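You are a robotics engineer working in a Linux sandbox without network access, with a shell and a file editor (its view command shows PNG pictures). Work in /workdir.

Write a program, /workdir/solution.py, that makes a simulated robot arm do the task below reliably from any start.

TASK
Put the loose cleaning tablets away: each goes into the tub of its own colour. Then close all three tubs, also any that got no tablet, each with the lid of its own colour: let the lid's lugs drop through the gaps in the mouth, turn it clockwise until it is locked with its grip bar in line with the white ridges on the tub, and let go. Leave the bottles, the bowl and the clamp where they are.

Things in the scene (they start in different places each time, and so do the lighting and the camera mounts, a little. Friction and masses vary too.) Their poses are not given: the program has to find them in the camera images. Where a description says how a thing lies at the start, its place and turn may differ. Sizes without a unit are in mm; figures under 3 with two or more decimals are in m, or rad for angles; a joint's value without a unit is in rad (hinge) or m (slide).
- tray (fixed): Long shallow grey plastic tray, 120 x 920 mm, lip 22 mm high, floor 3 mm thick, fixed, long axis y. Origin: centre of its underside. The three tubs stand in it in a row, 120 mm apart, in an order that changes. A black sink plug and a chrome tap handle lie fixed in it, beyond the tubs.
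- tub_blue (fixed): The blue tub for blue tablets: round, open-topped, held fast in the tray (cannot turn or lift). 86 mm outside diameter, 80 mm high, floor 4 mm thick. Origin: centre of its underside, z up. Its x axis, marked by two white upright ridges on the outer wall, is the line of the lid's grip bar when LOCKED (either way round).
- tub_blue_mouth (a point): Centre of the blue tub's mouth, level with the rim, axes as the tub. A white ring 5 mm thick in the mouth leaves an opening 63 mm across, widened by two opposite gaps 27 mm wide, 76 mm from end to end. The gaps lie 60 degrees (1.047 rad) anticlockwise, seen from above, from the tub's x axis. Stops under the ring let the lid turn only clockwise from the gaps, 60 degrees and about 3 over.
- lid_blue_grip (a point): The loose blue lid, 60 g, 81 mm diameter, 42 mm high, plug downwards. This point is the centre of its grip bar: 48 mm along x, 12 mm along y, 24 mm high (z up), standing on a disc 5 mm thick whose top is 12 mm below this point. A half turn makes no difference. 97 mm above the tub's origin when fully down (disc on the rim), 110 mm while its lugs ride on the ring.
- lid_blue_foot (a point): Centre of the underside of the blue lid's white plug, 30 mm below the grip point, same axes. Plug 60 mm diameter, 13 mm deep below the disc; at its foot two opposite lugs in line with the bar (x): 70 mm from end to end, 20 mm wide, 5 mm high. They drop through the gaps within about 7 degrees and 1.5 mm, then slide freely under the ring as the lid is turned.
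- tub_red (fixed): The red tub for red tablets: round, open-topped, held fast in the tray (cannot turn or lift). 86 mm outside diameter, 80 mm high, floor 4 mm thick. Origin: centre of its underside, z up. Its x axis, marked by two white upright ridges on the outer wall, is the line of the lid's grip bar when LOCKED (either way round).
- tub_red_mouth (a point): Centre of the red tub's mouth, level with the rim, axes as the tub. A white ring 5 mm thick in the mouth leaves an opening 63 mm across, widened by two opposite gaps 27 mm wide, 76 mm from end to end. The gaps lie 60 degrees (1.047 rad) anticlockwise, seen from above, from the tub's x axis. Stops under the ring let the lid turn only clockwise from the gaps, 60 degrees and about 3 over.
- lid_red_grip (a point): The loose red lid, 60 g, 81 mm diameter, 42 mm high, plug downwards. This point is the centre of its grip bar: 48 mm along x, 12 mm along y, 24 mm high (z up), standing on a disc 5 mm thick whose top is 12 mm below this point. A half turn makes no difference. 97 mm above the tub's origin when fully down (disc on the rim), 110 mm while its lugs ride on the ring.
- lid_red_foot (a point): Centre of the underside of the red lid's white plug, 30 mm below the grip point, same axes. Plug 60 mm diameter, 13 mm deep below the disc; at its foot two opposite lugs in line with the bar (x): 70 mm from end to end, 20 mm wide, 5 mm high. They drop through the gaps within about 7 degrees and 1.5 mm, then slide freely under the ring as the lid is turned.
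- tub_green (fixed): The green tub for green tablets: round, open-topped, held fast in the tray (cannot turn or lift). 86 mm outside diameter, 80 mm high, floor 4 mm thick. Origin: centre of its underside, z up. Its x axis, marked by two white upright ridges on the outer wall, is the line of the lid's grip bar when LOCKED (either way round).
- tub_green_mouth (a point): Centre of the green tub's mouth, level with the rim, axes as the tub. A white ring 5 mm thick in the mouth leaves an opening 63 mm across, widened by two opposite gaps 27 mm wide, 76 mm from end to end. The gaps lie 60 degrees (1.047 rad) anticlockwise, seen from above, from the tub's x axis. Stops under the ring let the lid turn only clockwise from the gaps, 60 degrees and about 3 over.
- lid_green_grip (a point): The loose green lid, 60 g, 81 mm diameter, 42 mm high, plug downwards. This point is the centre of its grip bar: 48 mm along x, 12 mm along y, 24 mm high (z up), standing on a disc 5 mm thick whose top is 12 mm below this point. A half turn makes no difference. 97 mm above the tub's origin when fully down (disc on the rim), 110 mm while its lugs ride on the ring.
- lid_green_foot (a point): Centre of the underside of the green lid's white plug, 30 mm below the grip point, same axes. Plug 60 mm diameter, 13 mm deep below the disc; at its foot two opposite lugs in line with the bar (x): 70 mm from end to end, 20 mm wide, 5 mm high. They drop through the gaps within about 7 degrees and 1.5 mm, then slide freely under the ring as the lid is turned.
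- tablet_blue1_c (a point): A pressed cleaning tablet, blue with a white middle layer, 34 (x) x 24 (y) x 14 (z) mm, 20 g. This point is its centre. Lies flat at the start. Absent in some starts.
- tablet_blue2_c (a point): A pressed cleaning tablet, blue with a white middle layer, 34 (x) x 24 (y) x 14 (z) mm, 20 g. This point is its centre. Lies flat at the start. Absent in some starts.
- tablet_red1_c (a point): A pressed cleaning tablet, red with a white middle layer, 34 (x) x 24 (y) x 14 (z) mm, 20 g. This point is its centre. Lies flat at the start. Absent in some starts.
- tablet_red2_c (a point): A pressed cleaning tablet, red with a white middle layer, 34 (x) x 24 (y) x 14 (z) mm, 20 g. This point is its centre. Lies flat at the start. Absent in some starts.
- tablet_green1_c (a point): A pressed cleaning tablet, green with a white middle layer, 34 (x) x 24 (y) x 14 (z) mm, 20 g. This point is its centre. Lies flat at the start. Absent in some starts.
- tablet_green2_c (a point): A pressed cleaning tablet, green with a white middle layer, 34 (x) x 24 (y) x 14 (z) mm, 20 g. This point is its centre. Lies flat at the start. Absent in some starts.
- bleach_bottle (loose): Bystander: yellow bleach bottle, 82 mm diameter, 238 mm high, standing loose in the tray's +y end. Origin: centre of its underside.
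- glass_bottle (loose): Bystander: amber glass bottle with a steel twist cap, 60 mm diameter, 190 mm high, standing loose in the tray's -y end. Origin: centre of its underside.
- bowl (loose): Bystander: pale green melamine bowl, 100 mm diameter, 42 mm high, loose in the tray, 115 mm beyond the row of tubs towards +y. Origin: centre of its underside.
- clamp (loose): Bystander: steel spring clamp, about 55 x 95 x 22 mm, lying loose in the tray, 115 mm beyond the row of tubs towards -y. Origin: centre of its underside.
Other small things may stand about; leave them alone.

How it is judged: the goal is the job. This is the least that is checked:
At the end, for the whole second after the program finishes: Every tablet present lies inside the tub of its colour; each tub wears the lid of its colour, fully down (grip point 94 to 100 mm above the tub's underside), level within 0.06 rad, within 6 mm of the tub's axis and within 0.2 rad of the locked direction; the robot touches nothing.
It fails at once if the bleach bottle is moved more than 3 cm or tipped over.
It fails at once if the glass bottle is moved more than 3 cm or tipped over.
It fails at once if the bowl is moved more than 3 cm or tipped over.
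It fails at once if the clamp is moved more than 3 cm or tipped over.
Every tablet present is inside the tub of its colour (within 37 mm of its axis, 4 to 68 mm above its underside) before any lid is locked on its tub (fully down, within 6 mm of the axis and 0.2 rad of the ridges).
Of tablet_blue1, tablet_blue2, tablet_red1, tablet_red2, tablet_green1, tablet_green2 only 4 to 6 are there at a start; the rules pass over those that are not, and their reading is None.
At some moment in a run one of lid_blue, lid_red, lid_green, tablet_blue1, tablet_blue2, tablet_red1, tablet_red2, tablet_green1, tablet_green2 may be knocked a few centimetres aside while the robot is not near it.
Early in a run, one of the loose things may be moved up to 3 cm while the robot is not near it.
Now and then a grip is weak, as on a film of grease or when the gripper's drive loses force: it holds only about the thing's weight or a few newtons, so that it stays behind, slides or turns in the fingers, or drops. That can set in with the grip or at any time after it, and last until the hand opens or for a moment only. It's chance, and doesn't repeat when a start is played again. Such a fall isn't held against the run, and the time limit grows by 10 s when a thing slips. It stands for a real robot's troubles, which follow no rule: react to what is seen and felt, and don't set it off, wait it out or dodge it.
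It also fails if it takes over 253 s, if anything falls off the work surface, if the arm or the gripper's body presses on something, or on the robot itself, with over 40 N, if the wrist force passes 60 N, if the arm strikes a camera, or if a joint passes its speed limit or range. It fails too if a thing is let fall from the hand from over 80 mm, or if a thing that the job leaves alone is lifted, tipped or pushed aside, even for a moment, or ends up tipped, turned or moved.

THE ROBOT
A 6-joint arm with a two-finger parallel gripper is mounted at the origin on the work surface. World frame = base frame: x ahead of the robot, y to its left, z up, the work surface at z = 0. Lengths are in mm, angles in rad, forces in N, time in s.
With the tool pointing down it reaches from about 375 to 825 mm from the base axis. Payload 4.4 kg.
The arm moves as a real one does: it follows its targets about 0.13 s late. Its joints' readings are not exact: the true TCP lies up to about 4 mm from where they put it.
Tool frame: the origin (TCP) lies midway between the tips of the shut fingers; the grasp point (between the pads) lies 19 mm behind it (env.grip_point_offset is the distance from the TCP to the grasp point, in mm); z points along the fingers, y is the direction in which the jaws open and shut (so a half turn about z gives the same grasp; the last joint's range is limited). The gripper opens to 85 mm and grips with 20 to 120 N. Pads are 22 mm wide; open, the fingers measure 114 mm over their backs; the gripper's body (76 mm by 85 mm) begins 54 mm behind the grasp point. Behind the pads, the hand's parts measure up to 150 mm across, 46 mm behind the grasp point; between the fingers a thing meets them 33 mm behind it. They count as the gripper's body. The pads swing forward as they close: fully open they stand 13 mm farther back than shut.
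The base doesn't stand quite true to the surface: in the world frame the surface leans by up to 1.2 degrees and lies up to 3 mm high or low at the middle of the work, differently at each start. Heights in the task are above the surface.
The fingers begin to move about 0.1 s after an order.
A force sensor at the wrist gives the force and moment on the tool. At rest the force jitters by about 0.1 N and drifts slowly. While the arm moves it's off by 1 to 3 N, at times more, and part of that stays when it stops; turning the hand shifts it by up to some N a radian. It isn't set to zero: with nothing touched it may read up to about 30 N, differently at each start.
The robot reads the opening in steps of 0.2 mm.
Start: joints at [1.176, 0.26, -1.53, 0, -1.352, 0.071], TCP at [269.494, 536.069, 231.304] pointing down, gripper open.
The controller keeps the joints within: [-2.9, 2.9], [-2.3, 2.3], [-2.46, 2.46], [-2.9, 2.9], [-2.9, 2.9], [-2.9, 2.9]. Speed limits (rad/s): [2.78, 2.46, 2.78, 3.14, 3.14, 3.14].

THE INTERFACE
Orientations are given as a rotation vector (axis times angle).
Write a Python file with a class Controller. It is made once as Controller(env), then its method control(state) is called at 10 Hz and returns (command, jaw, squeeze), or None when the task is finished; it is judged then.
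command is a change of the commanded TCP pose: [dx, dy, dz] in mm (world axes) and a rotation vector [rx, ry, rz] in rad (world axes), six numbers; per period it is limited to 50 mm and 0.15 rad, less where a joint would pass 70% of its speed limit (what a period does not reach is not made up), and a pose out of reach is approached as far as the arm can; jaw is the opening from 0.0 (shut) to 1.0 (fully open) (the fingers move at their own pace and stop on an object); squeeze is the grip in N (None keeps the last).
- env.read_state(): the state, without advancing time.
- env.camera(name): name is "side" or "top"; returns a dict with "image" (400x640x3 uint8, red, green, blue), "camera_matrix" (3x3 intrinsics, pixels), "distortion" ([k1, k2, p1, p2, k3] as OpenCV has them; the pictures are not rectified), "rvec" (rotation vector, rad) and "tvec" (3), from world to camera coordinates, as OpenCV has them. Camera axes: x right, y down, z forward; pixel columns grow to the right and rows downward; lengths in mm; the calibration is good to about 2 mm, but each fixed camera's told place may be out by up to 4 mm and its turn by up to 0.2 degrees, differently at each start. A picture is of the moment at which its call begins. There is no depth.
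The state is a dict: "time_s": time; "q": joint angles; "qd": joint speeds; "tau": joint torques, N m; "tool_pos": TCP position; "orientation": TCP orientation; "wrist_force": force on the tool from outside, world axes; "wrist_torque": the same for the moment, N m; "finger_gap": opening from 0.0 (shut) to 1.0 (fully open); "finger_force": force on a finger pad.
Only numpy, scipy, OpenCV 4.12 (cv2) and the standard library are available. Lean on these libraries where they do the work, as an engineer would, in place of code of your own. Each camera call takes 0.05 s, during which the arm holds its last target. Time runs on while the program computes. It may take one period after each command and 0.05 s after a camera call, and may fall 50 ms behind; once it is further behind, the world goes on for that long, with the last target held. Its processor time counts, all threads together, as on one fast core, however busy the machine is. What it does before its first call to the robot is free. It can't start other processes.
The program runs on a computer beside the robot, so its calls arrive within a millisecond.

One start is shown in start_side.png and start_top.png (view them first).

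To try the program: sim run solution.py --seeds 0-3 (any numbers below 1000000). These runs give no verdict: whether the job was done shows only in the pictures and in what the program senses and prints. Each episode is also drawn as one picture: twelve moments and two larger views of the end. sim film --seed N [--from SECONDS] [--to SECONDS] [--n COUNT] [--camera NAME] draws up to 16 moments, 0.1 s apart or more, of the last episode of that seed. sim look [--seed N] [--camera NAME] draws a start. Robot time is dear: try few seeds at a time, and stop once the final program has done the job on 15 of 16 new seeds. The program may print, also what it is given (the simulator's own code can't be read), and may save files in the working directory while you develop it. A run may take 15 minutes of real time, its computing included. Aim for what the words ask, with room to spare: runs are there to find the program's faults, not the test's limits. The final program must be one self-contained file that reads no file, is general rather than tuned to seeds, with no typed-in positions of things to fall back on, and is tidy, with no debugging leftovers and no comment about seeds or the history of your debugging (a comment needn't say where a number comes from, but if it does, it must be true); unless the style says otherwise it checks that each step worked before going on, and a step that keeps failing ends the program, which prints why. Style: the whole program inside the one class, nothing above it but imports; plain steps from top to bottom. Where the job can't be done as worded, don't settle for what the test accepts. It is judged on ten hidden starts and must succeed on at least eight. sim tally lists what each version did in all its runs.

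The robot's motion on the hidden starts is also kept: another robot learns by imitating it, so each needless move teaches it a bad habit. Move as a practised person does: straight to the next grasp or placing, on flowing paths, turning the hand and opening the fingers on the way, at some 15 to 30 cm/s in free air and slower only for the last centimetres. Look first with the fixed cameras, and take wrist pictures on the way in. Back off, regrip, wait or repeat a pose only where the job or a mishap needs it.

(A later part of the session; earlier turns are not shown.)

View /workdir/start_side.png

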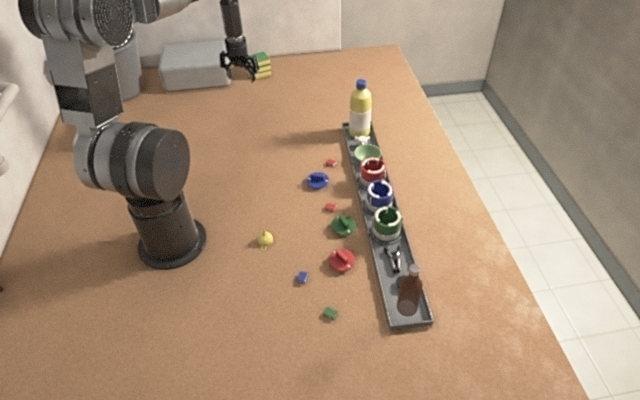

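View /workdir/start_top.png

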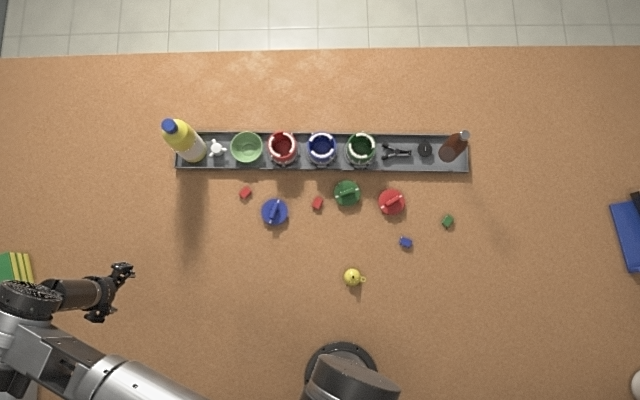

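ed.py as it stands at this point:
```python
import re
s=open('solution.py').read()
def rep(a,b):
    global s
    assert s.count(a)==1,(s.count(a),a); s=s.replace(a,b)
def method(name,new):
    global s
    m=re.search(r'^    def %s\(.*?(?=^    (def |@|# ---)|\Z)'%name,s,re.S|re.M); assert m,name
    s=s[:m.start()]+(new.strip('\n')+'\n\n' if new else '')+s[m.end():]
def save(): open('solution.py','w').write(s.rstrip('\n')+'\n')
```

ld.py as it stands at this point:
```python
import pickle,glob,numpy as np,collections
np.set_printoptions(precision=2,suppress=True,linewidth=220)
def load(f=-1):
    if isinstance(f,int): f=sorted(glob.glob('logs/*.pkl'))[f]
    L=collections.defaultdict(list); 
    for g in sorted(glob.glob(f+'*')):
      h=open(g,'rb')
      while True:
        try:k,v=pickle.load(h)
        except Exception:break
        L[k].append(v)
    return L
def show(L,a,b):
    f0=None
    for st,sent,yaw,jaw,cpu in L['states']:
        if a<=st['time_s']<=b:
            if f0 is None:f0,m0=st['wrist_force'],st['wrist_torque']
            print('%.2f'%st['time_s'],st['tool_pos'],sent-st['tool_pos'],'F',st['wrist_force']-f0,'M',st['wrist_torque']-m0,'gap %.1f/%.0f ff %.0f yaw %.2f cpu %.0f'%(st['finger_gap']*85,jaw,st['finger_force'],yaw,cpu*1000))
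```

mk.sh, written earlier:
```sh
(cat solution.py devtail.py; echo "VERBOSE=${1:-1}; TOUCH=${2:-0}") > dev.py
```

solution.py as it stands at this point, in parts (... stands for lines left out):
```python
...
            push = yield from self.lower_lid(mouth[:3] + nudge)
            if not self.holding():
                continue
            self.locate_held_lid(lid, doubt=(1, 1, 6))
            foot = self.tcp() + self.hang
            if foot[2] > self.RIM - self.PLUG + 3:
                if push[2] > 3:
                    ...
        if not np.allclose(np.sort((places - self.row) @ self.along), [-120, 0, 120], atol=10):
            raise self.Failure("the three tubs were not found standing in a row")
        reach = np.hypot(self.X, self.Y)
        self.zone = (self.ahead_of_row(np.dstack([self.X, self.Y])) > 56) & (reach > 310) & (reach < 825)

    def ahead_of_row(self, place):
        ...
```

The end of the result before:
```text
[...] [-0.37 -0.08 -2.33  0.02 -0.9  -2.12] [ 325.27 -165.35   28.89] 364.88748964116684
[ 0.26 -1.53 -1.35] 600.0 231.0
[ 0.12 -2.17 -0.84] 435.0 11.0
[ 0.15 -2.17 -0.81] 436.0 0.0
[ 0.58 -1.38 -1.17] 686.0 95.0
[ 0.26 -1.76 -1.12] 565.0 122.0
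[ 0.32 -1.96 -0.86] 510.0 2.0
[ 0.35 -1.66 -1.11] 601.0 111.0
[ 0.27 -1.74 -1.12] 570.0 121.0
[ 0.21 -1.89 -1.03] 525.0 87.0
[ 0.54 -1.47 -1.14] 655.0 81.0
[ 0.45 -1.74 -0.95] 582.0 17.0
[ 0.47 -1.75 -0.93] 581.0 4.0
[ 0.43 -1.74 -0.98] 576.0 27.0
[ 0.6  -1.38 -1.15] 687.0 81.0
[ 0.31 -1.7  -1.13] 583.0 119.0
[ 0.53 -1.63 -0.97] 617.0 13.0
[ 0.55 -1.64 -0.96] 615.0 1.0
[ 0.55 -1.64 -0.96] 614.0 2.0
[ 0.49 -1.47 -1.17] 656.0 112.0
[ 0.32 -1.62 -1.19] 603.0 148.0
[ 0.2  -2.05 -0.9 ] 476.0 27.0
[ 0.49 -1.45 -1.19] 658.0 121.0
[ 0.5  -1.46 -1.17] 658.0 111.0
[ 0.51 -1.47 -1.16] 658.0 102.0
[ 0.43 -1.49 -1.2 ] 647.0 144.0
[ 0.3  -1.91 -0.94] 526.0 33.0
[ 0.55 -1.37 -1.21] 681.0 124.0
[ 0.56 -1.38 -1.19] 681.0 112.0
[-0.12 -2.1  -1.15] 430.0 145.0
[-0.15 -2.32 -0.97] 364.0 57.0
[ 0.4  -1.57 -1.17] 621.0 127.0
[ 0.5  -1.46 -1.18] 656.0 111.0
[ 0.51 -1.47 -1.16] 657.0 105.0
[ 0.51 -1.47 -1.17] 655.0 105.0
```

```bash
cd /workdir; cat > e2.py <<'E'
from ed import *
rep('''            self.locate_held_lid(lid, doubt=(1, 1, 6))
''','''            on_ring = push[2] > 3 and abs((self.tcp() + self.hang)[2] - self.RIM) < 6
            if on_ring:
                self.hang[2] = self.RIM - self.tcp()[2]
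            self.locate_held_lid(lid, doubt=(2, 2, 1) if on_ring else (1, 1, 6))
''')
rep('reach > 310','reach > 320')
save()
E
python3 e2.py; mv logs/* oldlogs; sh mk.sh 1 0; time sim run dev.py --seeds 1-3
```

```text
seed 1: ran (68.41 s, 1.26 s of it while the program computed)
  peaks (forces smoothed over 0.04 s; joint_speed as a share of its limit): {'wrist_N': 16.62, 'joint_speed': 0.43}
  printed:
    logs/221369_23125.pkl
    0.1 hand [265.88 536.62 226.5 ] [ 1.31 -5.17] e [1.13 4.75 1.18]
    0.1 hand [265.88 536.62 226.5 ] [-0.75  0.5 ] e [0.77 4.77 0.8 ]
    0.1 survey [('lb', [372.0, 295.0]), ('tb', [415.0, 78.0]), ('tb', [501.0, 312.0]), ('lr', [515.0, -223.0]), ('tr', [450.0, -50.0]), ('lg', [493.0, 94.0]), ('tg', [407.0, -159.0])]
    0.1 pick tablet blue [500.91 312.19   0.     1.94] room 12 open 48
    3.2 hand [495.67 315.22  99.2 ] [0.01 0.46] e [1.65 3.34 0.42]
    6.8 touch [0.13] [1.65 3.23 0.53]
    7.1 grip tablet 23.0 28 [500.67 312.66   5.22] [-0.24  0.47  0.22]
    11.3 pick tablet red [449.51 -50.32   0.     1.8 ] room 12 open 48
    13.0 hand [460.94 -54.64  98.77] [-0.83  0.51] e [1.38 0.94 0.33]
    14.4 grip tablet 23.0 29 [449.53 -49.93   5.41] [0.02 0.39 0.41]
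    17.7 pick tablet blue [414.85  78.36   0.     1.61] room 7 open 38
    19.4 hand [427.77  79.81  99.19] [-0.01 -0.14] e [1.47 1.92 0.45]
    20.7 grip tablet 23.0 29 [414.84  78.8    5.49] [-0.01  0.44  0.49]
    24.3 pick tablet green [ 407.12 -158.68    0.      0.2 ] room 12 open 48
    26.3 hand [ 418.05 -159.95   95.5 ] [ 1.06 -3.28] e [1.83 1.92 0.6 ]
    27.7 grip tablet 23.0 29 [ 407.1  -158.53    5.43] [-0.01  0.15  0.43]
    31.1 pick lid green [492.61  93.64   0.     1.43] room 12 open 36
    32.8 hand [506.41  85.54 108.02] [-0.39  0.71] e [1.57 2.55 0.46]
    34.1 grip lid 11.0 43 [492.38  93.91  22.98] [-0.23  0.28 -0.02]
    35.9 sight green 2-1 [ 1.02  8.66 34.11] vs tcp [ -0.05  -0.9  -22.7 ] yaw 1.023 e [1.6  1.87 0.17]
    39.0 lowered at ring [0.18 0.28 0.47] F [0.43 0.13 0.33] nudge [0. 0.]
    39.1 sight green 1-1 [ -0.19   0.07 -12.41] vs tcp [ -0.28  -1.05 -22.84] yaw 1.022 e [1.6  1.85 0.17]
    40.6 sight green -1-1 [ -0.4    1.1  -12.21] vs tcp [ -0.64   0.33 -22.69] yaw -0.025 e [1.6  1.85 0.17]
    40.9 pick lid red [ 515.01 -223.4     0.      0.28] room 12 open 36
    42.7 hand [ 519.53 -223.99  116.04] [ 0.03 -0.82] e [1.79 1.78 0.42]
    44.1 grip lid 11.0 43 [ 514.88 -223.51   23.34] [-0.12 -0.11  0.34]
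    46.4 sight red 3-1 [ 3.23 -2.54 34.78] vs tcp [  1.07   0.25 -22.53] yaw 1.147 e [1.55 2.35 0.23]
    49.6 lowered at ring [0.21 0.21 0.52] F [-0.01 -0.06  0.23] nudge [0. 0.]
    49.6 sight red 1-1 [ -0.08   0.03 -10.88] vs tcp [  1.02  -0.2  -21.08] yaw 1.139 e [1.54 2.36 0.24]
    51.1 sight red -1-1 [  0.09   1.4  -11.63] vs tcp [  1.16   0.16 -21.67] yaw 0.092 e [1.54 2.37 0.24]
    51.5 pick lid blue [371.78 295.34   0.     1.37] room 12 open 36
    53.6 hand [380.87 291.2  118.8 ] [-0.16  0.26] e [1.23 3.5  0.69]
    54.9 grip lid 11.0 43 [371.93 295.66  23.55] [0.15 0.32 0.55]
    57.9 sight blue 1-1 [ 1.68  3.17 22.23] vs tcp [ -0.61  -1.73 -35.97] yaw 0.962 e [1.7  1.73 0.19]
    60.6 lowered at ring [ 0.17 -0.03  0.58] F [0.08 0.5  1.71] nudge [0. 0.]
    60.7 sight blue 1-1 [ -0.09   0.21 -12.54] vs tcp [ -0.71  -1.49 -36.34] yaw 0.965 e [1.7  1.73 0.19]
    60.7 s: the blue lid has slid in the fingers
    61.3 sight blue 1-1 [ -0.16   0.09 -12.24] vs tcp [ -0.88  -1.6  -36.03] yaw 0.965 e [1.7  1.73 0.19]
    63.7 grip lid 11.0 42 [ 674.51 -143.66   94.29] [0.12 0.18 0.53]
    63.9 lowered at ring [ -0.16   0.09 -12.24] F [-0.73  2.03  0.09] nudge [0. 0.]
    64.0 sight blue 1-1 [ -0.12  -0.08 -12.33] vs tcp [ -0.06  -0.29 -23.63] yaw 0.965 e [1.7  1.73 0.19]
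    65.5 sight blue -1- [  1.31  -0.38 -13.53] vs tcp [  0.92  -0.12 -24.87] yaw -0.082 e [1.7  1.72 0.19]
    67.0 s: done: the tablets are put away and the three lids are locked
seed 2: ran (76.43 s, 0.82 s of it while the program computed)
  peaks (forces smoothed over 0.04 s; joint_speed as a share of its limit): {'wrist_N': 16.17, 'joint_speed': 0.45}
  printed:
    logs/221369_23127.pkl
    0.1 hand [271.63 538.53 226.26] [ 6.31 -2.76] e [5.77 3.8  0.63]
    0.1 hand [271.63 538.53 226.26] [-0.85  0.87] e [ 5.36  3.91 -0.12]
    0.1 survey [('lb', [484.0, 11.0]), ('tb', [439.0, 123.0]), ('tb', [473.0, -337.0]), ('lr', [498.0, -214.0]), ('tr', [510.0, 105.0]), ('tr', [441.0, -114.0]), ('lg', [484.0, 230.0]), ('tg', [437.0, 331.0])]
    0.1 pick tablet green [437.37 331.04   0.     1.01] room 12 open 48
    2.5 hand [432.37 334.02  99.71] [ 0.56 -2.06] e [5.71 3.03 0.65]
    6.1 touch [0.16] [5.71 2.9  0.81]
    6.4 grip tablet 23.0 28 [437.21 330.94   5.26] [-0.16 -0.1   0.26]
    10.7 pick tablet red [ 440.72 -114.49    0.      0.81] room 12 open 48
    12.3 hand [ 449.27 -113.98   95.72] [ 2.88 -1.71] e [7.31 1.01 1.17]
    13.6 grip tablet 23.0 28 [ 440.75 -114.22    5.4 ] [0.03 0.27 0.4 ]
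    17.1 pick tablet red [509.69 104.91   0.     2.15] room 12 open 48
    18.8 hand [514.27 103.81  93.16] [1.44 0.45] e [7.55 2.11 1.07]
    20.2 grip tablet 23.0 28 [509.64 104.72   5.09] [-0.06 -0.18  0.09]
    23.1 pick tablet blue [439.22 123.12   0.     1.69] room 12 open 48
    24.7 hand [446.22 120.54  98.36] [-0.24  1.02] e [7.43 2.11 0.95]
    26.0 grip tablet 23.0 28 [439.33 123.28   5.46] [0.1  0.16 0.46]
    29.3 pick tablet blue [ 473.33 -337.16    0.      1.05] room 12 open 48
    31.5 hand [ 470.87 -333.18   91.17] [-0.66 -0.53] e [ 6.82 -0.49  1.35]
    35.4 touch [0.88] [ 6.72 -0.98  2.19]
    35.7 grip tablet 23.0 28 [ 474.04 -337.37    5.93] [ 0.72 -0.2   0.93]
    39.4 pick lid blue [483.54  10.75   0.     0.05] room 12 open 36
    40.9 hand [493.95   5.27 106.18] [ 0.63 -0.64] e [7.61 1.19 1.52]
    42.2 grip lid 11.0 42 [483.38  10.62  23.04] [-0.16 -0.12  0.04]
    43.9 sight blue 3-1 [-0.97  5.6  32.77] vs tcp [ -1.64  -1.08 -23.2 ] yaw 0.373 e [7.6  1.08 1.66]
    47.0 lowered at ring [0.19 0.17 0.36] F [0.21 0.16 0.13] nudge [0. 0.]
    47.1 sight blue 1-1 [  1.35   0.76 -11.9 ] vs tcp [ -0.35  -0.3  -22.86] yaw 0.37 e [7.6  1.05 1.67]
    48.6 sight blue 2--- [ 0.33 -0.07 -9.98] vs tcp [ -0.32  -0.55 -20.1 ] yaw -0.677 e [7.6  1.04 1.68]
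    48.9 pick lid red [ 498.09 -214.07    0.      1.22] room 12 open 36
    50.7 hand [ 497.48 -211.77  118.78] [-0.72  0.02] e [ 7.12 -0.21  1.96]
    52.1 grip lid 11.0 43 [ 498.02 -213.75   23.2 ] [-0.07  0.32  0.2 ]
    55.0 sight red 3-1 [ 3.23 -0.89 34.97] vs tcp [  1.82  -0.55 -23.34] yaw 0.494 e [7.49 1.66 1.44]
    57.4 lowered at ring [0.18 0.28 0.42] F [-1.84 -4.17  9.02] nudge [0. 0.]
    57.4 sight red 2-1 [ 0.91  0.52 -1.16] vs tcp [  2.48  -0.25 -22.57] yaw 0.492 e [7.48 1.66 1.43]
    57.4 s: the red lid caught on the ring
    58.3 sight red 2-1 [ 2.38 -0.09 20.52] vs tcp [  1.36  -0.31 -22.34] yaw 0.495 e [7.49 1.66 1.44]
    61.3 lowered at ring [ 0.24 -0.29  0.08] F [ 0.05 -0.55 -0.33] nudge [-0.51 -1.28]
    61.3 sight red 2-1 [  0.97  -0.02 -12.76] vs tcp [  2.81   0.8  -22.84] yaw 0.492 e [7.49 1.66 1.44]
    62.8 sight red 2--1 [ 0.08  0.83 -9.66] vs tcp [  2.24  -1.28 -19.62] yaw -0.555 e [7.48 1.67 1.43]
    63.2 pick lid green [484.41 230.04   0.     0.6 ] room 12 open 36
    64.9 hand [485.1  227.86 118.49] [-0.19 -1.09] e [7.16 2.82 1.09]
    66.2 grip lid 11.0 42 [484.25 230.48  23.14] [-0.17  0.44  0.14]
    68.8 sight green 1-2 [ 3.19  0.34 35.62] vs tcp [  0.97  -0.28 -22.66] yaw 1.183 e [7.34 0.58 1.99]
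    71.9 lowered at ring [0.18 0.25 0.44] F [ 0.3  -0.07  0.46] nudge [0. 0.]
    72.0 sight green 1-2 [ -0.8   -1.89 -12.06] vs tcp [  0.16  -2.28 -22.43] yaw 1.183 e [7.34 0.57 1.99]
    73.5 sight green -2-- [ -1.1    0.27 -14.16] vs tcp [ -0.09  -0.08 -23.43] yaw 0.136 e [7.34 0.57 1.99]
    75.0 s: done: the tablets are put away and the three lids are locked
seed 3: ran (64.22 s, 1.17 s of it while the program computed)
  peaks (forces smoothed over 0.04 s; joint_speed as a share of its limit): {'wrist_N': 34.21, 'joint_speed': 0.47}
  printed:
    logs/221369_23128.pkl
    0.1 hand [272.86 536.23 233.41] [2.76 0.89] e [ 2.61 -0.21 -0.21]
    0.1 hand [272.86 536.23 233.41] [1.35 0.02] e [ 3.26 -0.17 -0.25]
    0.1 survey [('lb', [487.0, 2.0]), ('tb', [441.0, -122.0]), ('lr', [483.0, 221.0]), ('tr', [506.0, -121.0]), ('tr', [441.0, 101.0]), ('lg', [497.0, -229.0]), ('tg', [479.0, -331.0])]
    0.1 pick tablet red [440.61 101.34   0.     0.79] room 12 open 48
    3.6 hand [440.41 109.6  100.24] [1.81 0.37] e [ 3.77 -0.94 -0.41]
    8.0 touch [3.76] [ 3.47 -3.38  3.14]
    8.3 grip tablet 23.0 28 [439.55 101.3    4.97] [-1.06 -0.04 -0.03]
    11.5 pick tablet red [ 505.6  -120.87    0.      2.83] room 12 open 48
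    13.1 hand [ 512.98 -114.93   91.69] [ 0.03 -1.57] e [ 3.17 -2.78  3.46]
    14.5 grip tablet 23.0 28 [ 505.35 -120.78    5.08] [-0.25  0.09  0.08]
    17.5 pick tablet blue [ 440.92 -121.98    0.      2.54] room 12 open 48
    19.1 hand [ 451.72 -115.36   95.76] [-0.3  -1.65] e [ 3.14 -2.15  3.49]
    20.4 grip tablet 23.0 27 [ 440.97 -121.71    5.46] [0.05 0.27 0.46]
    23.8 pick tablet green [ 478.76 -330.56    0.      2.29] room 12 open 48
    26.3 hand [ 475.68 -323.2    86.23] [-0.69  0.82] e [ 2.33 -2.26  3.79]
    27.7 grip tablet 23.0 27 [ 478.25 -330.48    5.39] [-0.51  0.09  0.39]
    31.0 pick lid green [ 497.15 -229.25    0.      2.91] room 12 open 36
    32.4 hand [ 508.93 -222.94  102.83] [ 0.29 -4.38] e [ 2.96 -1.23  3.84]
    33.7 grip lid 11.0 42 [ 496.98 -228.89   23.01] [-0.17  0.35  0.01]
    35.7 sight green 1-- [-0.33 -6.33 31.46] vs tcp [  0.48  -1.7  -23.29] yaw -1.447 e [ 3.19 -1.16  3.87]
    38.8 lowered at ring [0.17 0.27 0.26] F [-0.51 -0.14  1.02] nudge [0. 0.]
    38.9 sight green 1-- [ -0.17   0.31 -11.95] vs tcp [  0.3   -1.62 -22.98] yaw -1.442 e [ 3.21 -1.17  3.86]
    40.4 sight green 11- [  1.66   0.06 -13.97] vs tcp [  2.34  -1.88 -24.8 ] yaw -2.489 e [ 3.21 -1.17  3.85]
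    40.7 pick lid blue [487.44   2.16   0.     2.53] room 12 open 36
    42.8 hand [493.13   0.98 114.2 ] [-1.08  0.3 ] e [ 3.16 -1.53  3.4 ]
    44.2 grip lid 11.0 43 [487.52   2.48  23.4 ] [0.08 0.33 0.4 ]
    46.1 sight blue 1-1 [-0.42 -7.55 30.93] vs tcp [ -1.11  -3.41 -24.81] yaw 0.597 e [ 3.23 -1.52  3.4 ]
    49.3 lowered at ring [0.25 0.07 0.21] F [ 0.22 -0.21 -0.41] nudge [0. 0.]
    49.3 sight blue 1-1 [  0.33   0.2  -11.65] vs tcp [ -0.9   -3.27 -24.24] yaw 0.597 e [ 3.24 -1.53  3.39]
    50.8 sight blue 2--1 [ -1.23   1.55 -12.08] vs tcp [ -1.53  -0.5  -23.79] yaw -0.451 e [ 3.24 -1.53  3.39]
    51.2 pick lid red [483.04 221.06   0.     1.04] room 12 open 36
    53.1 hand [487.75 223.15 113.48] [-0.14  1.06] e [ 3.33 -1.96  2.94]
    54.4 grip lid 11.0 42 [482.98 221.37  23.22] [-0.07  0.3   0.22]
    56.6 sight red 2-2 [ 2.44 -0.2  33.42] vs tcp [  0.52  -2.71 -23.58] yaw 1.072 e [ 3.03 -1.54  3.5 ]
    59.7 lowered at ring [0.17 0.12 0.28] F [0.69 0.11 0.06] nudge [0. 0.]
    59.8 sight red 1-1 [  0.28  -0.01 -11.27] vs tcp [  0.75  -2.82 -22.59] yaw 1.07 e [ 3.04 -1.54  3.5 ]
    61.3 sight red -2-1 [ -0.28   0.96 -12.95] vs tcp [  0.52  -1.82 -23.39] yaw 0.024 e [ 3.04 -1.54  3.5 ]
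    62.8 s: done: the tablets are put away and the three lids are locked
seed 1 drawn, picture: /workdir/pics/film_16_1.png
seed 2 drawn, picture: /workdir/pics/film_16_2.png
seed 3 drawn, picture: /workdir/pics/film_16_3.png
3 run

real	3m47.600s
user	0m0.064s
sys	0m0.013s
```

View /workdir/pics/film_16_2.png

```bash
cd /workdir; sim tally; cat > ends.py <<'E'
from ld import *
import cv2,sys
from solution import Controller as C
T=[]
for f in sys.argv[1:]:
    L=load(f); lean,org,cams,tubs=L['cal'][0]; m=np.mean([t[:3] for t in tubs.values()],0); row=[]
    for n,st,d,tag in L['shots'][-2:]:
        u,v=np.rint(C.project(cams[n],m)).astype(int)
        im=d['image'][...,::-1]; im=im[v-60:v+60,u-35:u+35] if n=='side' else np.rot90(im[v-35:v+35,u-60:u+60],-1).copy()
        T.append(cv2.resize(im,None,fx=4,fy=4,interpolation=cv2.INTER_CUBIC))
while len(T)%6:T.append(T[0]*0)
cv2.imwrite('a.png',np.vstack([np.hstack(T[i:i+6]) for i in range(0,len(T),6)]))
E
python3 ends.py logs/*.pkl; python3 -c "
from ld import *
L=load('logs/221369_23128.pkl')
show(L,0,13.2)
for f in glob.glob('logs/*.pkl'):
  L=load(f);S=L['states'];W=np.array([s[0]['wrist_force'] for s in S]);from scipy.ndimage import median_filter as mf
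  D=np.linalg.norm(W-mf(W,(41,1)),axis=1);print(f,[(round(S[i][0]['time_s'],1),int(D[i])) for i in np.where(D>8)[0]])
" | cut -c1-250
```

View /workdir/a.png

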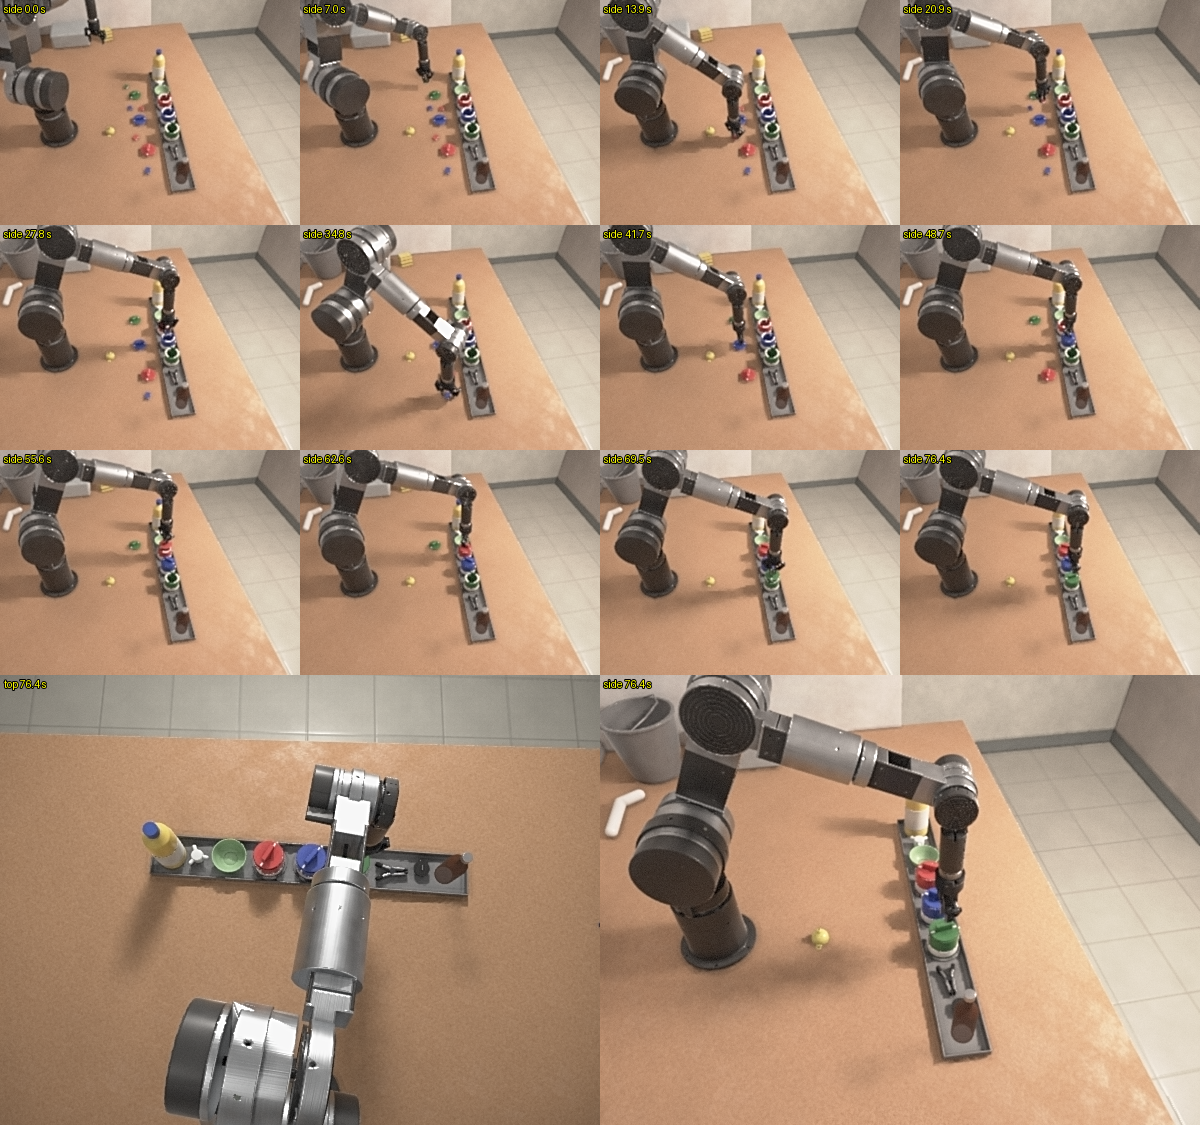

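```text
version 1, probe.py: 8 runs, on seeds 0-7; peak wrist force 0 N, highest fall 0 mm, largest shift of a thing to be left alone 0 mm
version 2, dev.py: 1 runs, on seeds 0; peak wrist force 60 N, highest fall 0 mm, largest shift of a thing to be left alone 0 mm
version 3, dev.py: 1 runs, on seeds 0; peak wrist force 38 N, highest fall 40 mm, largest shift of a thing to be left alone 0 mm
version 4, dev.py: 3 runs, on seeds 1-3; peak wrist force 57 N, highest fall 41 mm, largest shift of a thing to be left alone 0 mm
version 5, dev.py: 3 runs, on seeds 1-3; peak wrist force 34 N, highest fall 42 mm, largest shift of a thing to be left alone 0 mm
The program as it stands hasn't run.
0.00 [269.35 535.78 230.72] [ 1.17 -3.04 -0.81] F [0. 0. 0.] M [0. 0. 0.] gap 84.9/48 ff 0 yaw 1.11 cpu 4092
1.37 [269.37 535.82 230.97] [ 3.01 -7.91 -2.37] F [-0.19 -0.15  0.03] M [ 0.  0. -0.] gap 84.9/48 ff 0 yaw 1.11 cpu 0
1.47 [272.06 535.82 232.2 ] [  3.36 -15.81  -5.71] F [0.67 0.37 0.05] M [ 0.04 -0.03  0.  ] gap 72.9/48 ff 0 yaw 1.11 cpu 0
1.57 [271.72 531.16 230.87] [  8.29 -23.08  -7.59] F [-0.48 -0.23  0.03] M [ 0.02  0.03 -0.  ] gap 58.7/48 ff 0 yaw 1.10 cpu 0
1.67 [272.5  523.32 228.35] [ 13.66 -31.2   -9.35] F [-0.96  0.56  0.1 ] M [ 0.03  0.05 -0.  ] gap 48.1/48 ff 0 yaw 1.10 cpu 1
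1.77 [277.48 511.73 225.07] [ 16.36 -39.6  -11.44] F [-0.07  0.12  0.72] M [ 0.03  0.02 -0.01] gap 48.1/48 ff 0 yaw 1.10 cpu 0
1.87 [284.23 496.29 220.72] [ 18.72 -47.82 -13.44] F [ 0.16 -0.15 -0.61] M [ 0.03  0.01 -0.  ] gap 48.1/48 ff 0 yaw 1.09 cpu 1
1.97 [291.92 477.26 215.56] [ 20.39 -53.11 -14.81] F [ 0.27 -0.37 -0.28] M [ 0.03  0.01 -0.01] gap 48.1/48 ff 0 yaw 1.07 cpu 0
2.07 [300.68 454.7  209.76] [ 20.99 -54.87 -15.54] F [-1.43 -0.05  0.59] M [0.01 0.02 0.  ] gap 48.1/48 ff 0 yaw 1.05 cpu 0
2.17 [310.02 430.34 203.84] [ 21.02 -54.84 -16.15] F [-0.71  0.43 -0.41] M [-0.    0.01 -0.  ] gap 48.1/48 ff 0 yaw 1.03 cpu 0
2.27 [319.55 405.86 197.92] [ 20.85 -54.68 -16.76] F [ 1.23  0.33 -0.31] M [ 0.    0.02 -0.  ] gap 48.1/48 ff 0 yaw 1.01 cpu 0
2.37 [329.14 381.54 191.74] [ 20.63 -54.68 -17.11] F [0.43 1.07 0.08] M [-0.01  0.01 -0.01] gap 48.1/48 ff 0 yaw 0.98 cpu 0
2.47 [338.68 357.16 185.19] [ 20.46 -54.61 -17.1 ] F [-0.34 -0.02  0.13] M [ 0.    0.01 -0.  ] gap 48.1/48 ff 0 yaw 0.96 cpu 0
2.57 [348.17 332.7  178.55] [ 20.34 -54.47 -16.99] F [-1.04 -0.26 -0.42] M [ 0.    0.02 -0.  ] gap 48.1/48 ff 0 yaw 0.93 cpu 0
2.67 [357.65 308.22 171.96] [ 20.23 -54.3  -16.93] F [ 0.94  0.53 -2.35] M [0.   0.01 0.  ] gap 48.1/48 ff 0 yaw 0.90 cpu 0
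2.77 [367.17 283.76 165.48] [ 20.08 -54.16 -16.98] F [ 0.31 -0.53 -0.61] M [0.   0.02 0.  ] gap 48.1/48 ff 0 yaw 0.88 cpu 0
2.87 [376.69 259.27 159.02] [ 19.94 -53.98 -17.04] F [ 0.2  -0.44 -0.81] M [-0.    0.02  0.  ] gap 48.1/48 ff 0 yaw 0.86 cpu 0
2.97 [386.2  234.75 152.55] [ 19.81 -53.78 -17.11] F [ 0.52 -0.87 -1.05] M [0.01 0.02 0.  ] gap 48.1/48 ff 0 yaw 0.83 cpu 0
3.07 [395.68 210.2  146.07] [ 19.69 -53.47 -17.43] F [-0.93 -1.23  0.49] M [-0.    0.01  0.  ] gap 48.1/48 ff 0 yaw 0.82 cpu 0
3.17 [405.35 185.73 140.07] [ 18.8  -51.56 -21.69] F [-0.43  0.59 -0.88] M [0.   0.02 0.  ] gap 48.1/48 ff 0 yaw 0.80 cpu 0
3.27 [415.86 161.93 135.31] [ 14.88 -44.46 -30.83] F [ 0.12 -0.11 -0.35] M [-0.01  0.02 -0.  ] gap 48.1/48 ff 0 yaw 0.79 cpu 0
3.37 [426.15 139.68 128.09] [  8.86 -32.7  -40.6 ] F [-0.55 -1.17 -0.39] M [-0.03  0.02  0.01] gap 48.1/48 ff 0 yaw 0.79 cpu 1
3.47 [434.09 121.42 115.99] [  3.07 -19.24 -48.79] F [-0.15 -0.67  0.28] M [-0.04  0.    0.  ] gap 48.1/48 ff 0 yaw 0.79 cpu 0
3.57 [438.9  109.41  99.27] [ -1.85  -7.19 -49.63] F [-1.06 -0.16  0.92] M [-0.04  0.01  0.01] gap 48.1/48 ff 0 yaw 0.79 cpu 39
3.72 [438.83 101.19  72.28] [ -1.86   1.05 -36.21] F [ 0.09 -0.87 -0.11] M [-0.02  0.05 -0.  ] gap 48.1/48 ff 0 yaw 0.79 cpu 0
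3.82 [439.5  101.25  57.69] [ -2.59   1.01 -31.49] F [1.36 0.36 0.08] M [0.01 0.01 0.01] gap 48.1/48 ff 0 yaw 0.79 cpu 0
3.92 [439.35 101.27  44.1 ] [ -2.49   1.   -24.97] F [0.74 0.55 0.41] M [ 0.01  0.02 -0.  ] gap 48.1/48 ff 0 yaw 0.79 cpu 1
4.02 [438.25 101.66  32.09] [ -1.43   0.62 -18.07] F [ 0.59 -0.8  -0.34] M [ 0.01  0.02 -0.  ] gap 48.1/48 ff 0 yaw 0.79 cpu 0
4.12 [437.4  101.78  22.67] [ -0.59   0.51 -12.3 ] F [ 0.36 -0.4  -0.27] M [-0.    0.02  0.01] gap 48.1/48 ff 0 yaw 0.79 cpu 0
4.22 [437.02 101.92  16.1 ] [-0.24  0.38 -8.35] F [ 0.85 -0.07 -0.3 ] M [0.   0.01 0.  ] gap 48.1/48 ff 0 yaw 0.79 cpu 1
4.32 [437.08 102.1   12.02] [-0.3   0.2  -6.14] F [ 0.16 -0.21 -0.28] M [-0.    0.02  0.01] gap 48.1/48 ff 0 yaw 0.79 cpu 0
4.42 [437.38 102.31   9.57] [-0.62 -0.01 -5.19] F [-0.11  0.01 -0.11] M [0.   0.02 0.  ] gap 48.1/48 ff 0 yaw 0.79 cpu 0
4.52 [437.65 102.46   7.85] [-0.88 -0.16 -3.47] F [-0.25  0.07 -0.25] M [ 0.01  0.01 -0.  ] gap 48.1/48 ff 0 yaw 0.79 cpu 0
4.62 [437.56 102.47   6.32] [-0.78 -0.17 -2.39] F [-0.06 -0.11 -0.18] M [0.   0.01 0.  ] gap 48.1/48 ff 0 yaw 0.79 cpu 0
4.72 [437.17 102.37   5.3 ] [-0.39 -0.07 -1.82] F [-0.15  0.09 -0.28] M [0.   0.02 0.  ] gap 48.1/48 ff 0 yaw 0.79 cpu 1
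4.82 [437.16 102.38   4.82] [-0.37 -0.08 -1.8 ] F [-0.22  0.1  -0.16] M [0.01 0.02 0.  ] gap 48.1/48 ff 0 yaw 0.79 cpu 1
4.92 [437.26 102.43   4.5 ] [-0.47 -0.13 -1.92] F [-0.21  0.06 -0.25] M [-0.01  0.02  0.01] gap 48.1/48 ff 0 yaw 0.79 cpu 0
5.02 [437.27 102.44   4.05] [-0.47 -0.14 -1.92] F [-0.07 -0.04 -0.28] M [0.01 0.02 0.  ] gap 48.1/48 ff 0 yaw 0.79 cpu 0
5.12 [437.15 102.4    3.45] [-0.34 -0.09 -1.78] F [ 0.16 -0.22 -0.16] M [0.   0.02 0.  ] gap 48.1/48 ff 0 yaw 0.79 cpu 0
5.22 [437.03 102.36   2.85] [-0.22 -0.06 -1.62] F [-0.1  -0.21 -0.27] M [0.01 0.02 0.01] gap 48.1/48 ff 0 yaw 0.79 cpu 0
5.32 [436.97 102.34   2.31] [-0.15 -0.04 -1.53] F [ 0.05 -0.17 -0.17] M [-0.    0.02 -0.  ] gap 48.1/48 ff 0 yaw 0.79 cpu 0
5.42 [436.97 102.35   1.85] [-0.15 -0.04 -1.53] F [-0.03 -0.02 -0.16] M [0.   0.02 0.01] gap 48.1/48 ff 0 yaw 0.79 cpu 0
5.52 [437.01 102.36   1.45] [-0.18 -0.06 -1.57] F [-0.01  0.02 -0.31] M [ 0.01  0.02 -0.01] gap 48.1/48 ff 0 yaw 0.79 cpu 0
5.62 [437.04 102.37   1.03] [-0.2  -0.06 -1.6 ] F [ 0.14 -0.05 -0.29] M [-0.    0.01  0.01] gap 48.1/48 ff 0 yaw 0.79 cpu 0
5.72 [437.05 102.38   0.58] [-0.2  -0.07 -1.6 ] F [0.02 0.08 0.07] M [ 0.01  0.02 -0.  ] gap 48.1/48 ff 0 yaw 0.79 cpu 1
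5.82 [437.04 102.37   0.11] [-0.19 -0.06 -1.58] F [ 0.27 -0.14 -0.17] M [-0.    0.02  0.  ] gap 48.1/48 ff 0 yaw 0.79 cpu 0
5.92 [437.04 102.38  -0.36] [-0.18 -0.06 -1.57] F [-0.15 -0.02 -0.27] M [ 0.    0.01 -0.  ] gap 48.1/48 ff 0 yaw 0.79 cpu 0
6.02 [437.04 102.38  -0.81] [-0.17 -0.06 -1.56] F [ 0.03 -0.09 -0.36] M [-0.    0.01  0.01] gap 48.1/48 ff 0 yaw 0.79 cpu 0
6.12 [437.04 102.38  -1.26] [-0.17 -0.07 -1.56] F [ 0.09 -0.15 -0.18] M [-0.    0.01 -0.  ] gap 48.1/48 ff 0 yaw 0.79 cpu 0
6.22 [437.05 102.38  -1.7 ] [-0.17 -0.07 -1.57] F [-0.18 -0.06 -0.1 ] M [-0.    0.01  0.01] gap 48.1/48 ff 0 yaw 0.79 cpu 0
6.32 [437.06 102.39  -2.15] [-0.18 -0.07 -1.57] F [-0.03 -0.01 -0.16] M [ 0.01  0.02 -0.  ] gap 48.1/48 ff 0 yaw 0.79 cpu 0
6.42 [437.07 102.39  -2.6 ] [-0.18 -0.08 -1.57] F [ 0.12  0.04 -0.26] M [0.   0.02 0.  ] gap 48.1/48 ff 0 yaw 0.79 cpu 0
6.52 [437.08 102.4   -3.05] [-0.17 -0.08 -1.57] F [-0.17 -0.14 -0.08] M [0.01 0.01 0.  ] gap 48.1/48 ff 0 yaw 0.79 cpu 0
6.62 [437.07 102.4   -3.51] [-0.17 -0.08 -1.56] F [0.08 0.09 0.09] M [0.   0.01 0.01] gap 48.1/48 ff 0 yaw 0.79 cpu 0
6.72 [437.09 102.4   -3.95] [-0.17 -0.08 -1.57] F [-0.06  0.06 -0.05] M [0.01 0.01 0.  ] gap 48.1/48 ff 0 yaw 0.79 cpu 0
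6.82 [437.09 102.4   -4.41] [-0.17 -0.08 -1.56] F [-0.07 -0.12  0.04] M [0.01 0.01 0.  ] gap 48.1/48 ff 0 yaw 0.79 cpu 0
6.92 [437.1  102.41  -4.85] [-0.17 -0.08 -1.57] F [ 0.11 -0.1  -0.14] M [-0.    0.02  0.  ] gap 48.1/48 ff 0 yaw 0.79 cpu 0
7.02 [437.06 102.62  -5.3 ] [-0.12 -0.29 -1.57] F [ 0.03 -0.19 -0.02] M [0.01 0.02 0.  ] gap 48.1/48 ff 0 yaw 0.79 cpu 0
7.12 [437.02 102.83  -5.75] [-0.07 -0.5  -1.57] F [ 0.03 -0.06 -0.2 ] M [0.01 0.02 0.01] gap 48.1/48 ff 0 yaw 0.79 cpu 1
7.22 [437.02 102.85  -6.2 ] [-0.07 -0.52 -1.57] F [-0.01 -0.27 -0.31] M [ 0.01  0.02 -0.  ] gap 48.1/48 ff 0 yaw 0.79 cpu 0
7.32 [437.03 102.85  -6.65] [-0.07 -0.52 -1.57] F [-0.18 -0.22 -0.21] M [0.01 0.02 0.  ] gap 48.1/48 ff 0 yaw 0.79 cpu 1
7.42 [437.03 102.85  -7.1 ] [-0.07 -0.53 -1.57] F [-0.13 -0.14 -0.32] M [-0.    0.02 -0.  ] gap 48.1/48 ff 0 yaw 0.79 cpu 1
7.52 [437.04 102.85  -7.48] [-0.13 -0.53  2.  ] F [-1.44 -0.11 14.84] M [0.11 0.32 0.01] gap 48.1/48 ff 8 yaw 0.79 cpu 0
7.62 [437.05 102.85  -7.57] [-0.06  0.34  4.37] F [-1.77 -0.11 21.32] M [0.12 0.33 0.01] gap 48.1/48 ff 11 yaw 0.79 cpu 1
7.72 [437.05 102.85  -7.58] [0.01 1.2  6.64] F [-1.88 -0.17 21.27] M [0.13 0.32 0.  ] gap 48.1/48 ff 11 yaw 0.79 cpu 0
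7.82 [436.92 103.01  -7.19] [0.19 1.7  8.03] F [-0.07 -0.39 -0.06] M [0.01 0.01 0.01] gap 48.1/48 ff 0 yaw 0.79 cpu 0
7.92 [435.38 103.29  -5.73] [1.73 1.42 6.57] F [-0.4  -0.29 -0.1 ] M [0.   0.03 0.  ] gap 48.1/48 ff 0 yaw 0.79 cpu 0
8.02 [435.03 103.98  -3.  ] [2.08 0.73 3.84] F [-0.43 -0.28  0.11] M [0.   0.02 0.  ] gap 48.1/0 ff 0 yaw 0.79 cpu 0
8.12 [435.87 104.6   -0.45] [1.24 0.11 1.29] F [ 0.06 -0.48  0.11] M [-0.    0.02  0.  ] gap 48.1/0 ff 0 yaw 0.79 cpu 0
8.22 [436.24 104.73   0.69] [ 0.88 -0.02  0.15] F [-0.18 -0.27 -0.49] M [ 0.01  0.01 -0.  ] gap 34.9/0 ff 0 yaw 0.79 cpu 0
8.32 [436.05 104.67   0.8 ] [1.01 0.04 3.37] F [ 0.54  0.46 13.12] M [ 0.18 -0.23  0.  ] gap 23.0/0 ff 28 yaw 0.79 cpu 28
8.42 [435.96 104.63   0.84] [1.02 0.06 8.63] F [2.36 0.61 7.07] M [ 0.18 -0.44  0.  ] gap 23.0/0 ff 28 yaw 0.79 cpu 0
8.52 [434.16 104.02   1.94] [ 2.69  0.66 16.16] F [ 0.41 -0.25 -0.74] M [-0.    0.02  0.  ] gap 23.0/0 ff 27 yaw 0.79 cpu 0
8.62 [433.02 103.6    6.01] [ 3.63  1.05 25.14] F [-0.11 -0.15 -0.91] M [ 0.    0.01 -0.  ] gap 23.0/0 ff 27 yaw 0.79 cpu 0
8.72 [432.65 103.46  14.22] [ 5.53  0.02 31.8 ] F [-0.34 -0.31 -1.7 ] M [0.   0.03 0.  ] gap 23.0/0 ff 27 yaw 0.79 cpu 0
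8.82 [434.37 104.03  27.64] [10.93 -5.33 31.42] F [-0.33 -0.11 -1.15] M [-0.    0.02 -0.  ] gap 23.0/0 ff 27 yaw 0.79 cpu 0
8.92 [437.88 105.03  44.12] [ 20.63 -15.09  26.38] F [-0.01 -0.52 -0.61] M [0.03 0.04 0.01] gap 23.0/0 ff 27 yaw 0.79 cpu 0
9.02 [444.93 103.08  60.2 ] [ 32.08 -25.3   19.61] F [ 0.03  0.56 -0.78] M [0.05 0.07 0.01] gap 23.0/0 ff 27 yaw 0.79 cpu 0
9.12 [457.93  95.54  74.3 ] [ 40.63 -31.89  12.54] F [ 0.47 -0.04 -0.85] M [0.02 0.07 0.  ] gap 23.0/0 ff 27 yaw 0.79 cpu 0
9.22 [476.38  84.66  86.62] [ 43.97 -35.3    6.29] F [-0.34  0.79  0.24] M [0.02 0.04 0.  ] gap 23.0/0 ff 27 yaw 0.79 cpu 0
9.32 [497.29  70.94  95.12] [ 44.98 -35.95   3.16] F [-0.69 -1.4   0.04] M [0.01 0.03 0.  ] gap 23.0/0 ff 27 yaw 0.79 cpu 0
9.42 [518.33  56.26 100.29] [ 46.01 -35.73   2.46] F [-1.56  0.53 -0.01] M [-0.    0.03 -0.  ] gap 23.0/0 ff 27 yaw 0.79 cpu 0
9.52 [539.37  41.56 104.32] [ 46.4  -35.06   1.56] F [ 0.01 -0.89  0.21] M [0.01 0.03 0.01] gap 23.0/0 ff 27 yaw 0.79 cpu 1
9.62 [560.97  27.07 108.49] [ 42.89 -32.4   -1.27] F [-0.59 -0.33 -0.04] M [0.01 0.02 0.  ] gap 23.0/0 ff 27 yaw 0.79 cpu 0
9.72 [582.61  13.1  112.24] [ 35.66 -27.84  -5.32] F [ 0.15 -0.76 -0.42] M [-0.02  0.    0.01] gap 23.0/0 ff 27 yaw 0.79 cpu 0
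9.82 [602.01   0.67 114.06] [ 26.8  -22.26  -9.38] F [ 0.61 -0.2   0.07] M [-0.01 -0.    0.01] gap 23.0/0 ff 27 yaw 0.79 cpu 0
9.92 [617.53  -9.46 113.63] [ 17.03 -15.84 -13.76] F [ 0.62 -0.27  0.14] M [-0.02  0.    0.  ] gap 23.0/0 ff 27 yaw 0.79 cpu 0
10.02 [629.09 -16.91 111.36] [  6.08  -8.71 -17.89] F [ 0.08  0.06 -0.84] M [-0.02 -0.01  0.  ] gap 23.0/0 ff 27 yaw 0.79 cpu 0
10.12 [635.09 -21.67 106.38] [  0.15  -3.95 -17.6 ] F [ 0.36 -0.02 -0.11] M [-0.02 -0.03  0.  ] gap 23.0/0 ff 27 yaw 0.79 cpu 0
10.22 [634.   -23.73  98.56] [  1.29  -1.88 -13.18] F [-0.72 -0.53 -1.02] M [-0.01  0.06 -0.  ] gap 23.0/0 ff 27 yaw 0.79 cpu 0
10.32 [636.23 -24.11  93.8 ] [ -0.9   -1.49 -11.22] F [-0.23 -0.85 -0.64] M [0.01 0.02 0.  ] gap 23.0/0 ff 27 yaw 0.79 cpu 0
10.42 [638.17 -24.28  91.44] [ -2.79  -1.32 -11.65] F [-0.47 -0.37 -0.92] M [0.   0.02 0.01] gap 23.0/0 ff 27 yaw 0.79 cpu 0
10.52 [638.67 -24.56  88.63] [ -3.25  -1.02 -11.65] F [-0.29 -0.02 -0.07] M [0.   0.01 0.  ] gap 23.0/0 ff 27 yaw 0.79 cpu 0
10.62 [637.34 -24.89  84.18] [ -1.87  -0.7  -10.  ] F [-0.13 -0.75 -0.9 ] M [-0.    0.02  0.  ] gap 23.0/0 ff 27 yaw 0.79 cpu 0
10.72 [636.1  -25.12  79.53] [-0.59 -0.45 -8.15] F [ 0.28 -0.18 -0.99] M [ 0.    0.02 -0.  ] gap 23.0/0 ff 27 yaw 0.79 cpu 1
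10.82 [635.65 -25.25  75.63] [-0.11 -0.32 -7.04] F [-0.18  0.17 -0.24] M [ 0.    0.02 -0.  ] gap 23.0/0 ff 27 yaw 0.79 cpu 0
10.92 [635.67 -25.29  72.46] [-0.08 -0.28 -6.68] F [-0.16 -0.46 -0.27] M [0.   0.02 0.  ] gap 23.0/0 ff 27 yaw 0.79 cpu 0
11.02 [635.76 -25.3   69.7 ] [-0.14 -0.27 -6.32] F [ 0.06 -0.23 -0.31] M [-0.    0.01 -0.01] gap 23.0/0 ff 27 yaw 0.79 cpu 0
11.12 [635.8  -25.29  67.08] [-0.18 -0.27 -3.69] F [ 0.19 -0.   -0.68] M [ 0.01  0.02 -0.  ] gap 23.0/0 ff 27 yaw 0.79 cpu 0
11.22 [635.62 -25.3   64.69] [ 0.   -0.26 -1.31] F [-0.08 -0.15 -0.18] M [ 0.    0.02 -0.  ] gap 23.0/27 ff 27 yaw 0.79 cpu 0
11.32 [635.33 -25.31  63.48] [ 0.3  -0.25 -0.09] F [-0.36 -0.22 -0.78] M [ 0.01  0.02 -0.  ] gap 23.0/27 ff 27 yaw 0.79 cpu 139
11.52 [635.46 -25.32  63.42] [ 0.12 -0.25  3.18] F [-0.06 -0.14 -0.43] M [0.   0.01 0.01] gap 27.1/27 ff 0 yaw 0.79 cpu 14
11.62 [635.46 -25.3   63.42] [ 0.04 -0.28  8.24] F [-0.14 -0.25 -0.3 ] M [0.01 0.01 0.01] gap 27.1/27 ff 0 yaw 0.79 cpu 0
11.72 [635.46 -25.31  63.43] [-0.09 -0.29 16.4 ] F [-0.18 -0.05 -0.63] M [0.   0.03 0.01] gap 27.1/27 ff 0 yaw 0.79 cpu 0
11.82 [633.4  -25.36  65.19] [ 1.56 -0.42 26.01] F [-0.35 -0.24 -1.51] M [-0.    0.02  0.  ] gap 27.1/27 ff 0 yaw 0.78 cpu 0
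11.92 [630.51 -25.42  71.52] [ 0.09 -3.26 28.68] F [ 0.56 -0.02 -0.54] M [0.   0.01 0.  ] gap 27.1/27 ff 0 yaw 0.77 cpu 1
12.02 [630.07 -25.74  83.34] [-9.42 -9.71 23.49] F [ 0.43 -0.14 -0.95] M [0.02 0.01 0.  ] gap 27.1/27 ff 0 yaw 0.73 cpu 1
12.12 [631.51 -28.12  98.05] [-25.38 -17.24  12.68] F [0.42 0.66 0.6 ] M [ 0.03 -0.    0.  ] gap 27.1/48 ff 0 yaw 0.64 cpu 0
12.22 [629.98 -34.03 111.37] [-39.95 -22.33   0.9 ] F [ 0.43 -0.3   1.5 ] M [ 0.03 -0.05  0.  ] gap 27.1/48 ff 0 yaw 0.51 cpu 0
12.32 [617.25 -43.29 116.93] [-41.29 -22.7   -4.53] F [0.1  0.54 0.37] M [ 0.02 -0.01  0.01] gap 40.3/48 ff 0 yaw 0.38 cpu 0
12.42 [598.36 -54.03 118.61] [-35.61 -21.    -6.42] F [ 0.45  0.39 -0.93] M [0.   0.03 0.02] gap 48.1/48 ff 0 yaw 0.25 cpu 0
12.52 [581.81 -63.83 119.7 ] [-32.17 -20.18  -8.11] F [-0.06 -1.21  0.25] M [0.   0.03 0.01] gap 48.1/48 ff 0 yaw 0.12 cpu 0
12.62 [568.7  -73.24 120.27] [-32.65 -20.09 -11.22] F [ 0.66 -0.22 -0.13] M [-0.01  0.03  0.01] gap 48.1/48 ff 0 yaw -0.01 cpu 2
12.72 [555.93 -82.38 119.48] [-34.22 -20.82 -16.89] F [0.5  1.51 0.52] M [0.01 0.02 0.02] gap 48.1/48 ff 0 yaw -0.14 cpu 0
12.82 [542.83 -91.77 116.89] [-31.96 -18.94 -24.88] F [-0.58 -0.79 -0.26] M [0.01 0.02 0.02] gap 48.1/48 ff 0 yaw -0.23 cpu 0
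12.92 [ 529.6  -101.38  111.66] [-25.38 -14.01 -34.18] F [ 1.6   0.2  -0.03] M [-0.01  0.04  0.02] gap 48.1/48 ff 0 yaw -0.29 cpu 0
13.02 [ 518.39 -109.61  103.17] [-16.57  -7.57 -44.48] F [ 0.36 -0.37  0.42] M [-0.01  0.05  0.03] gap 48.1/48 ff 0 yaw -0.31 cpu 0
13.12 [ 511.6  -115.11   91.38] [ -9.62  -2.32 -48.72] F [-0.72 -0.99 -0.04] M [-0.02  0.06  0.02] gap 48.1/48 ff 0 yaw -0.31 cpu 49
logs/221369_23128.pkl [(7.5, 15), (7.6, 21), (7.7, 21), (8.3, 13), (14.5, 13), (14.6, 13), (20.4, 15), (20.5, 15), (27.7, 13), (27.8, 13), (27.9, 11), (33.7, 17), (33.8, 14), (39.6, 22), (39.7, 28), (39.8, 28), (39.9, 29), (40.0, 31), (40.1, 32), (40
logs/221369_23127.pkl [(5.7, 10), (5.8, 10), (5.9, 8), (6.4, 11), (13.6, 14), (13.7, 14), (20.2, 13), (20.3, 13), (26.0, 15), (26.1, 15), (34.9, 14), (35.0, 15), (35.1, 15), (35.2, 10), (35.7, 9), (42.2, 17), (42.3, 15), (47.9, 8), (48.0, 12), (48.1,
logs/221369_23125.pkl [(6.3, 10), (6.4, 13), (6.5, 13), (6.6, 12), (14.4, 15), (14.5, 15), (20.7, 15), (20.8, 15), (27.7, 15), (27.8, 15), (34.1, 18), (34.2, 15), (44.1, 17), (44.2, 13), (54.9, 19), (55.0, 16), (63.7, 10), (63.8, 10), (63.9, 10), (64
```

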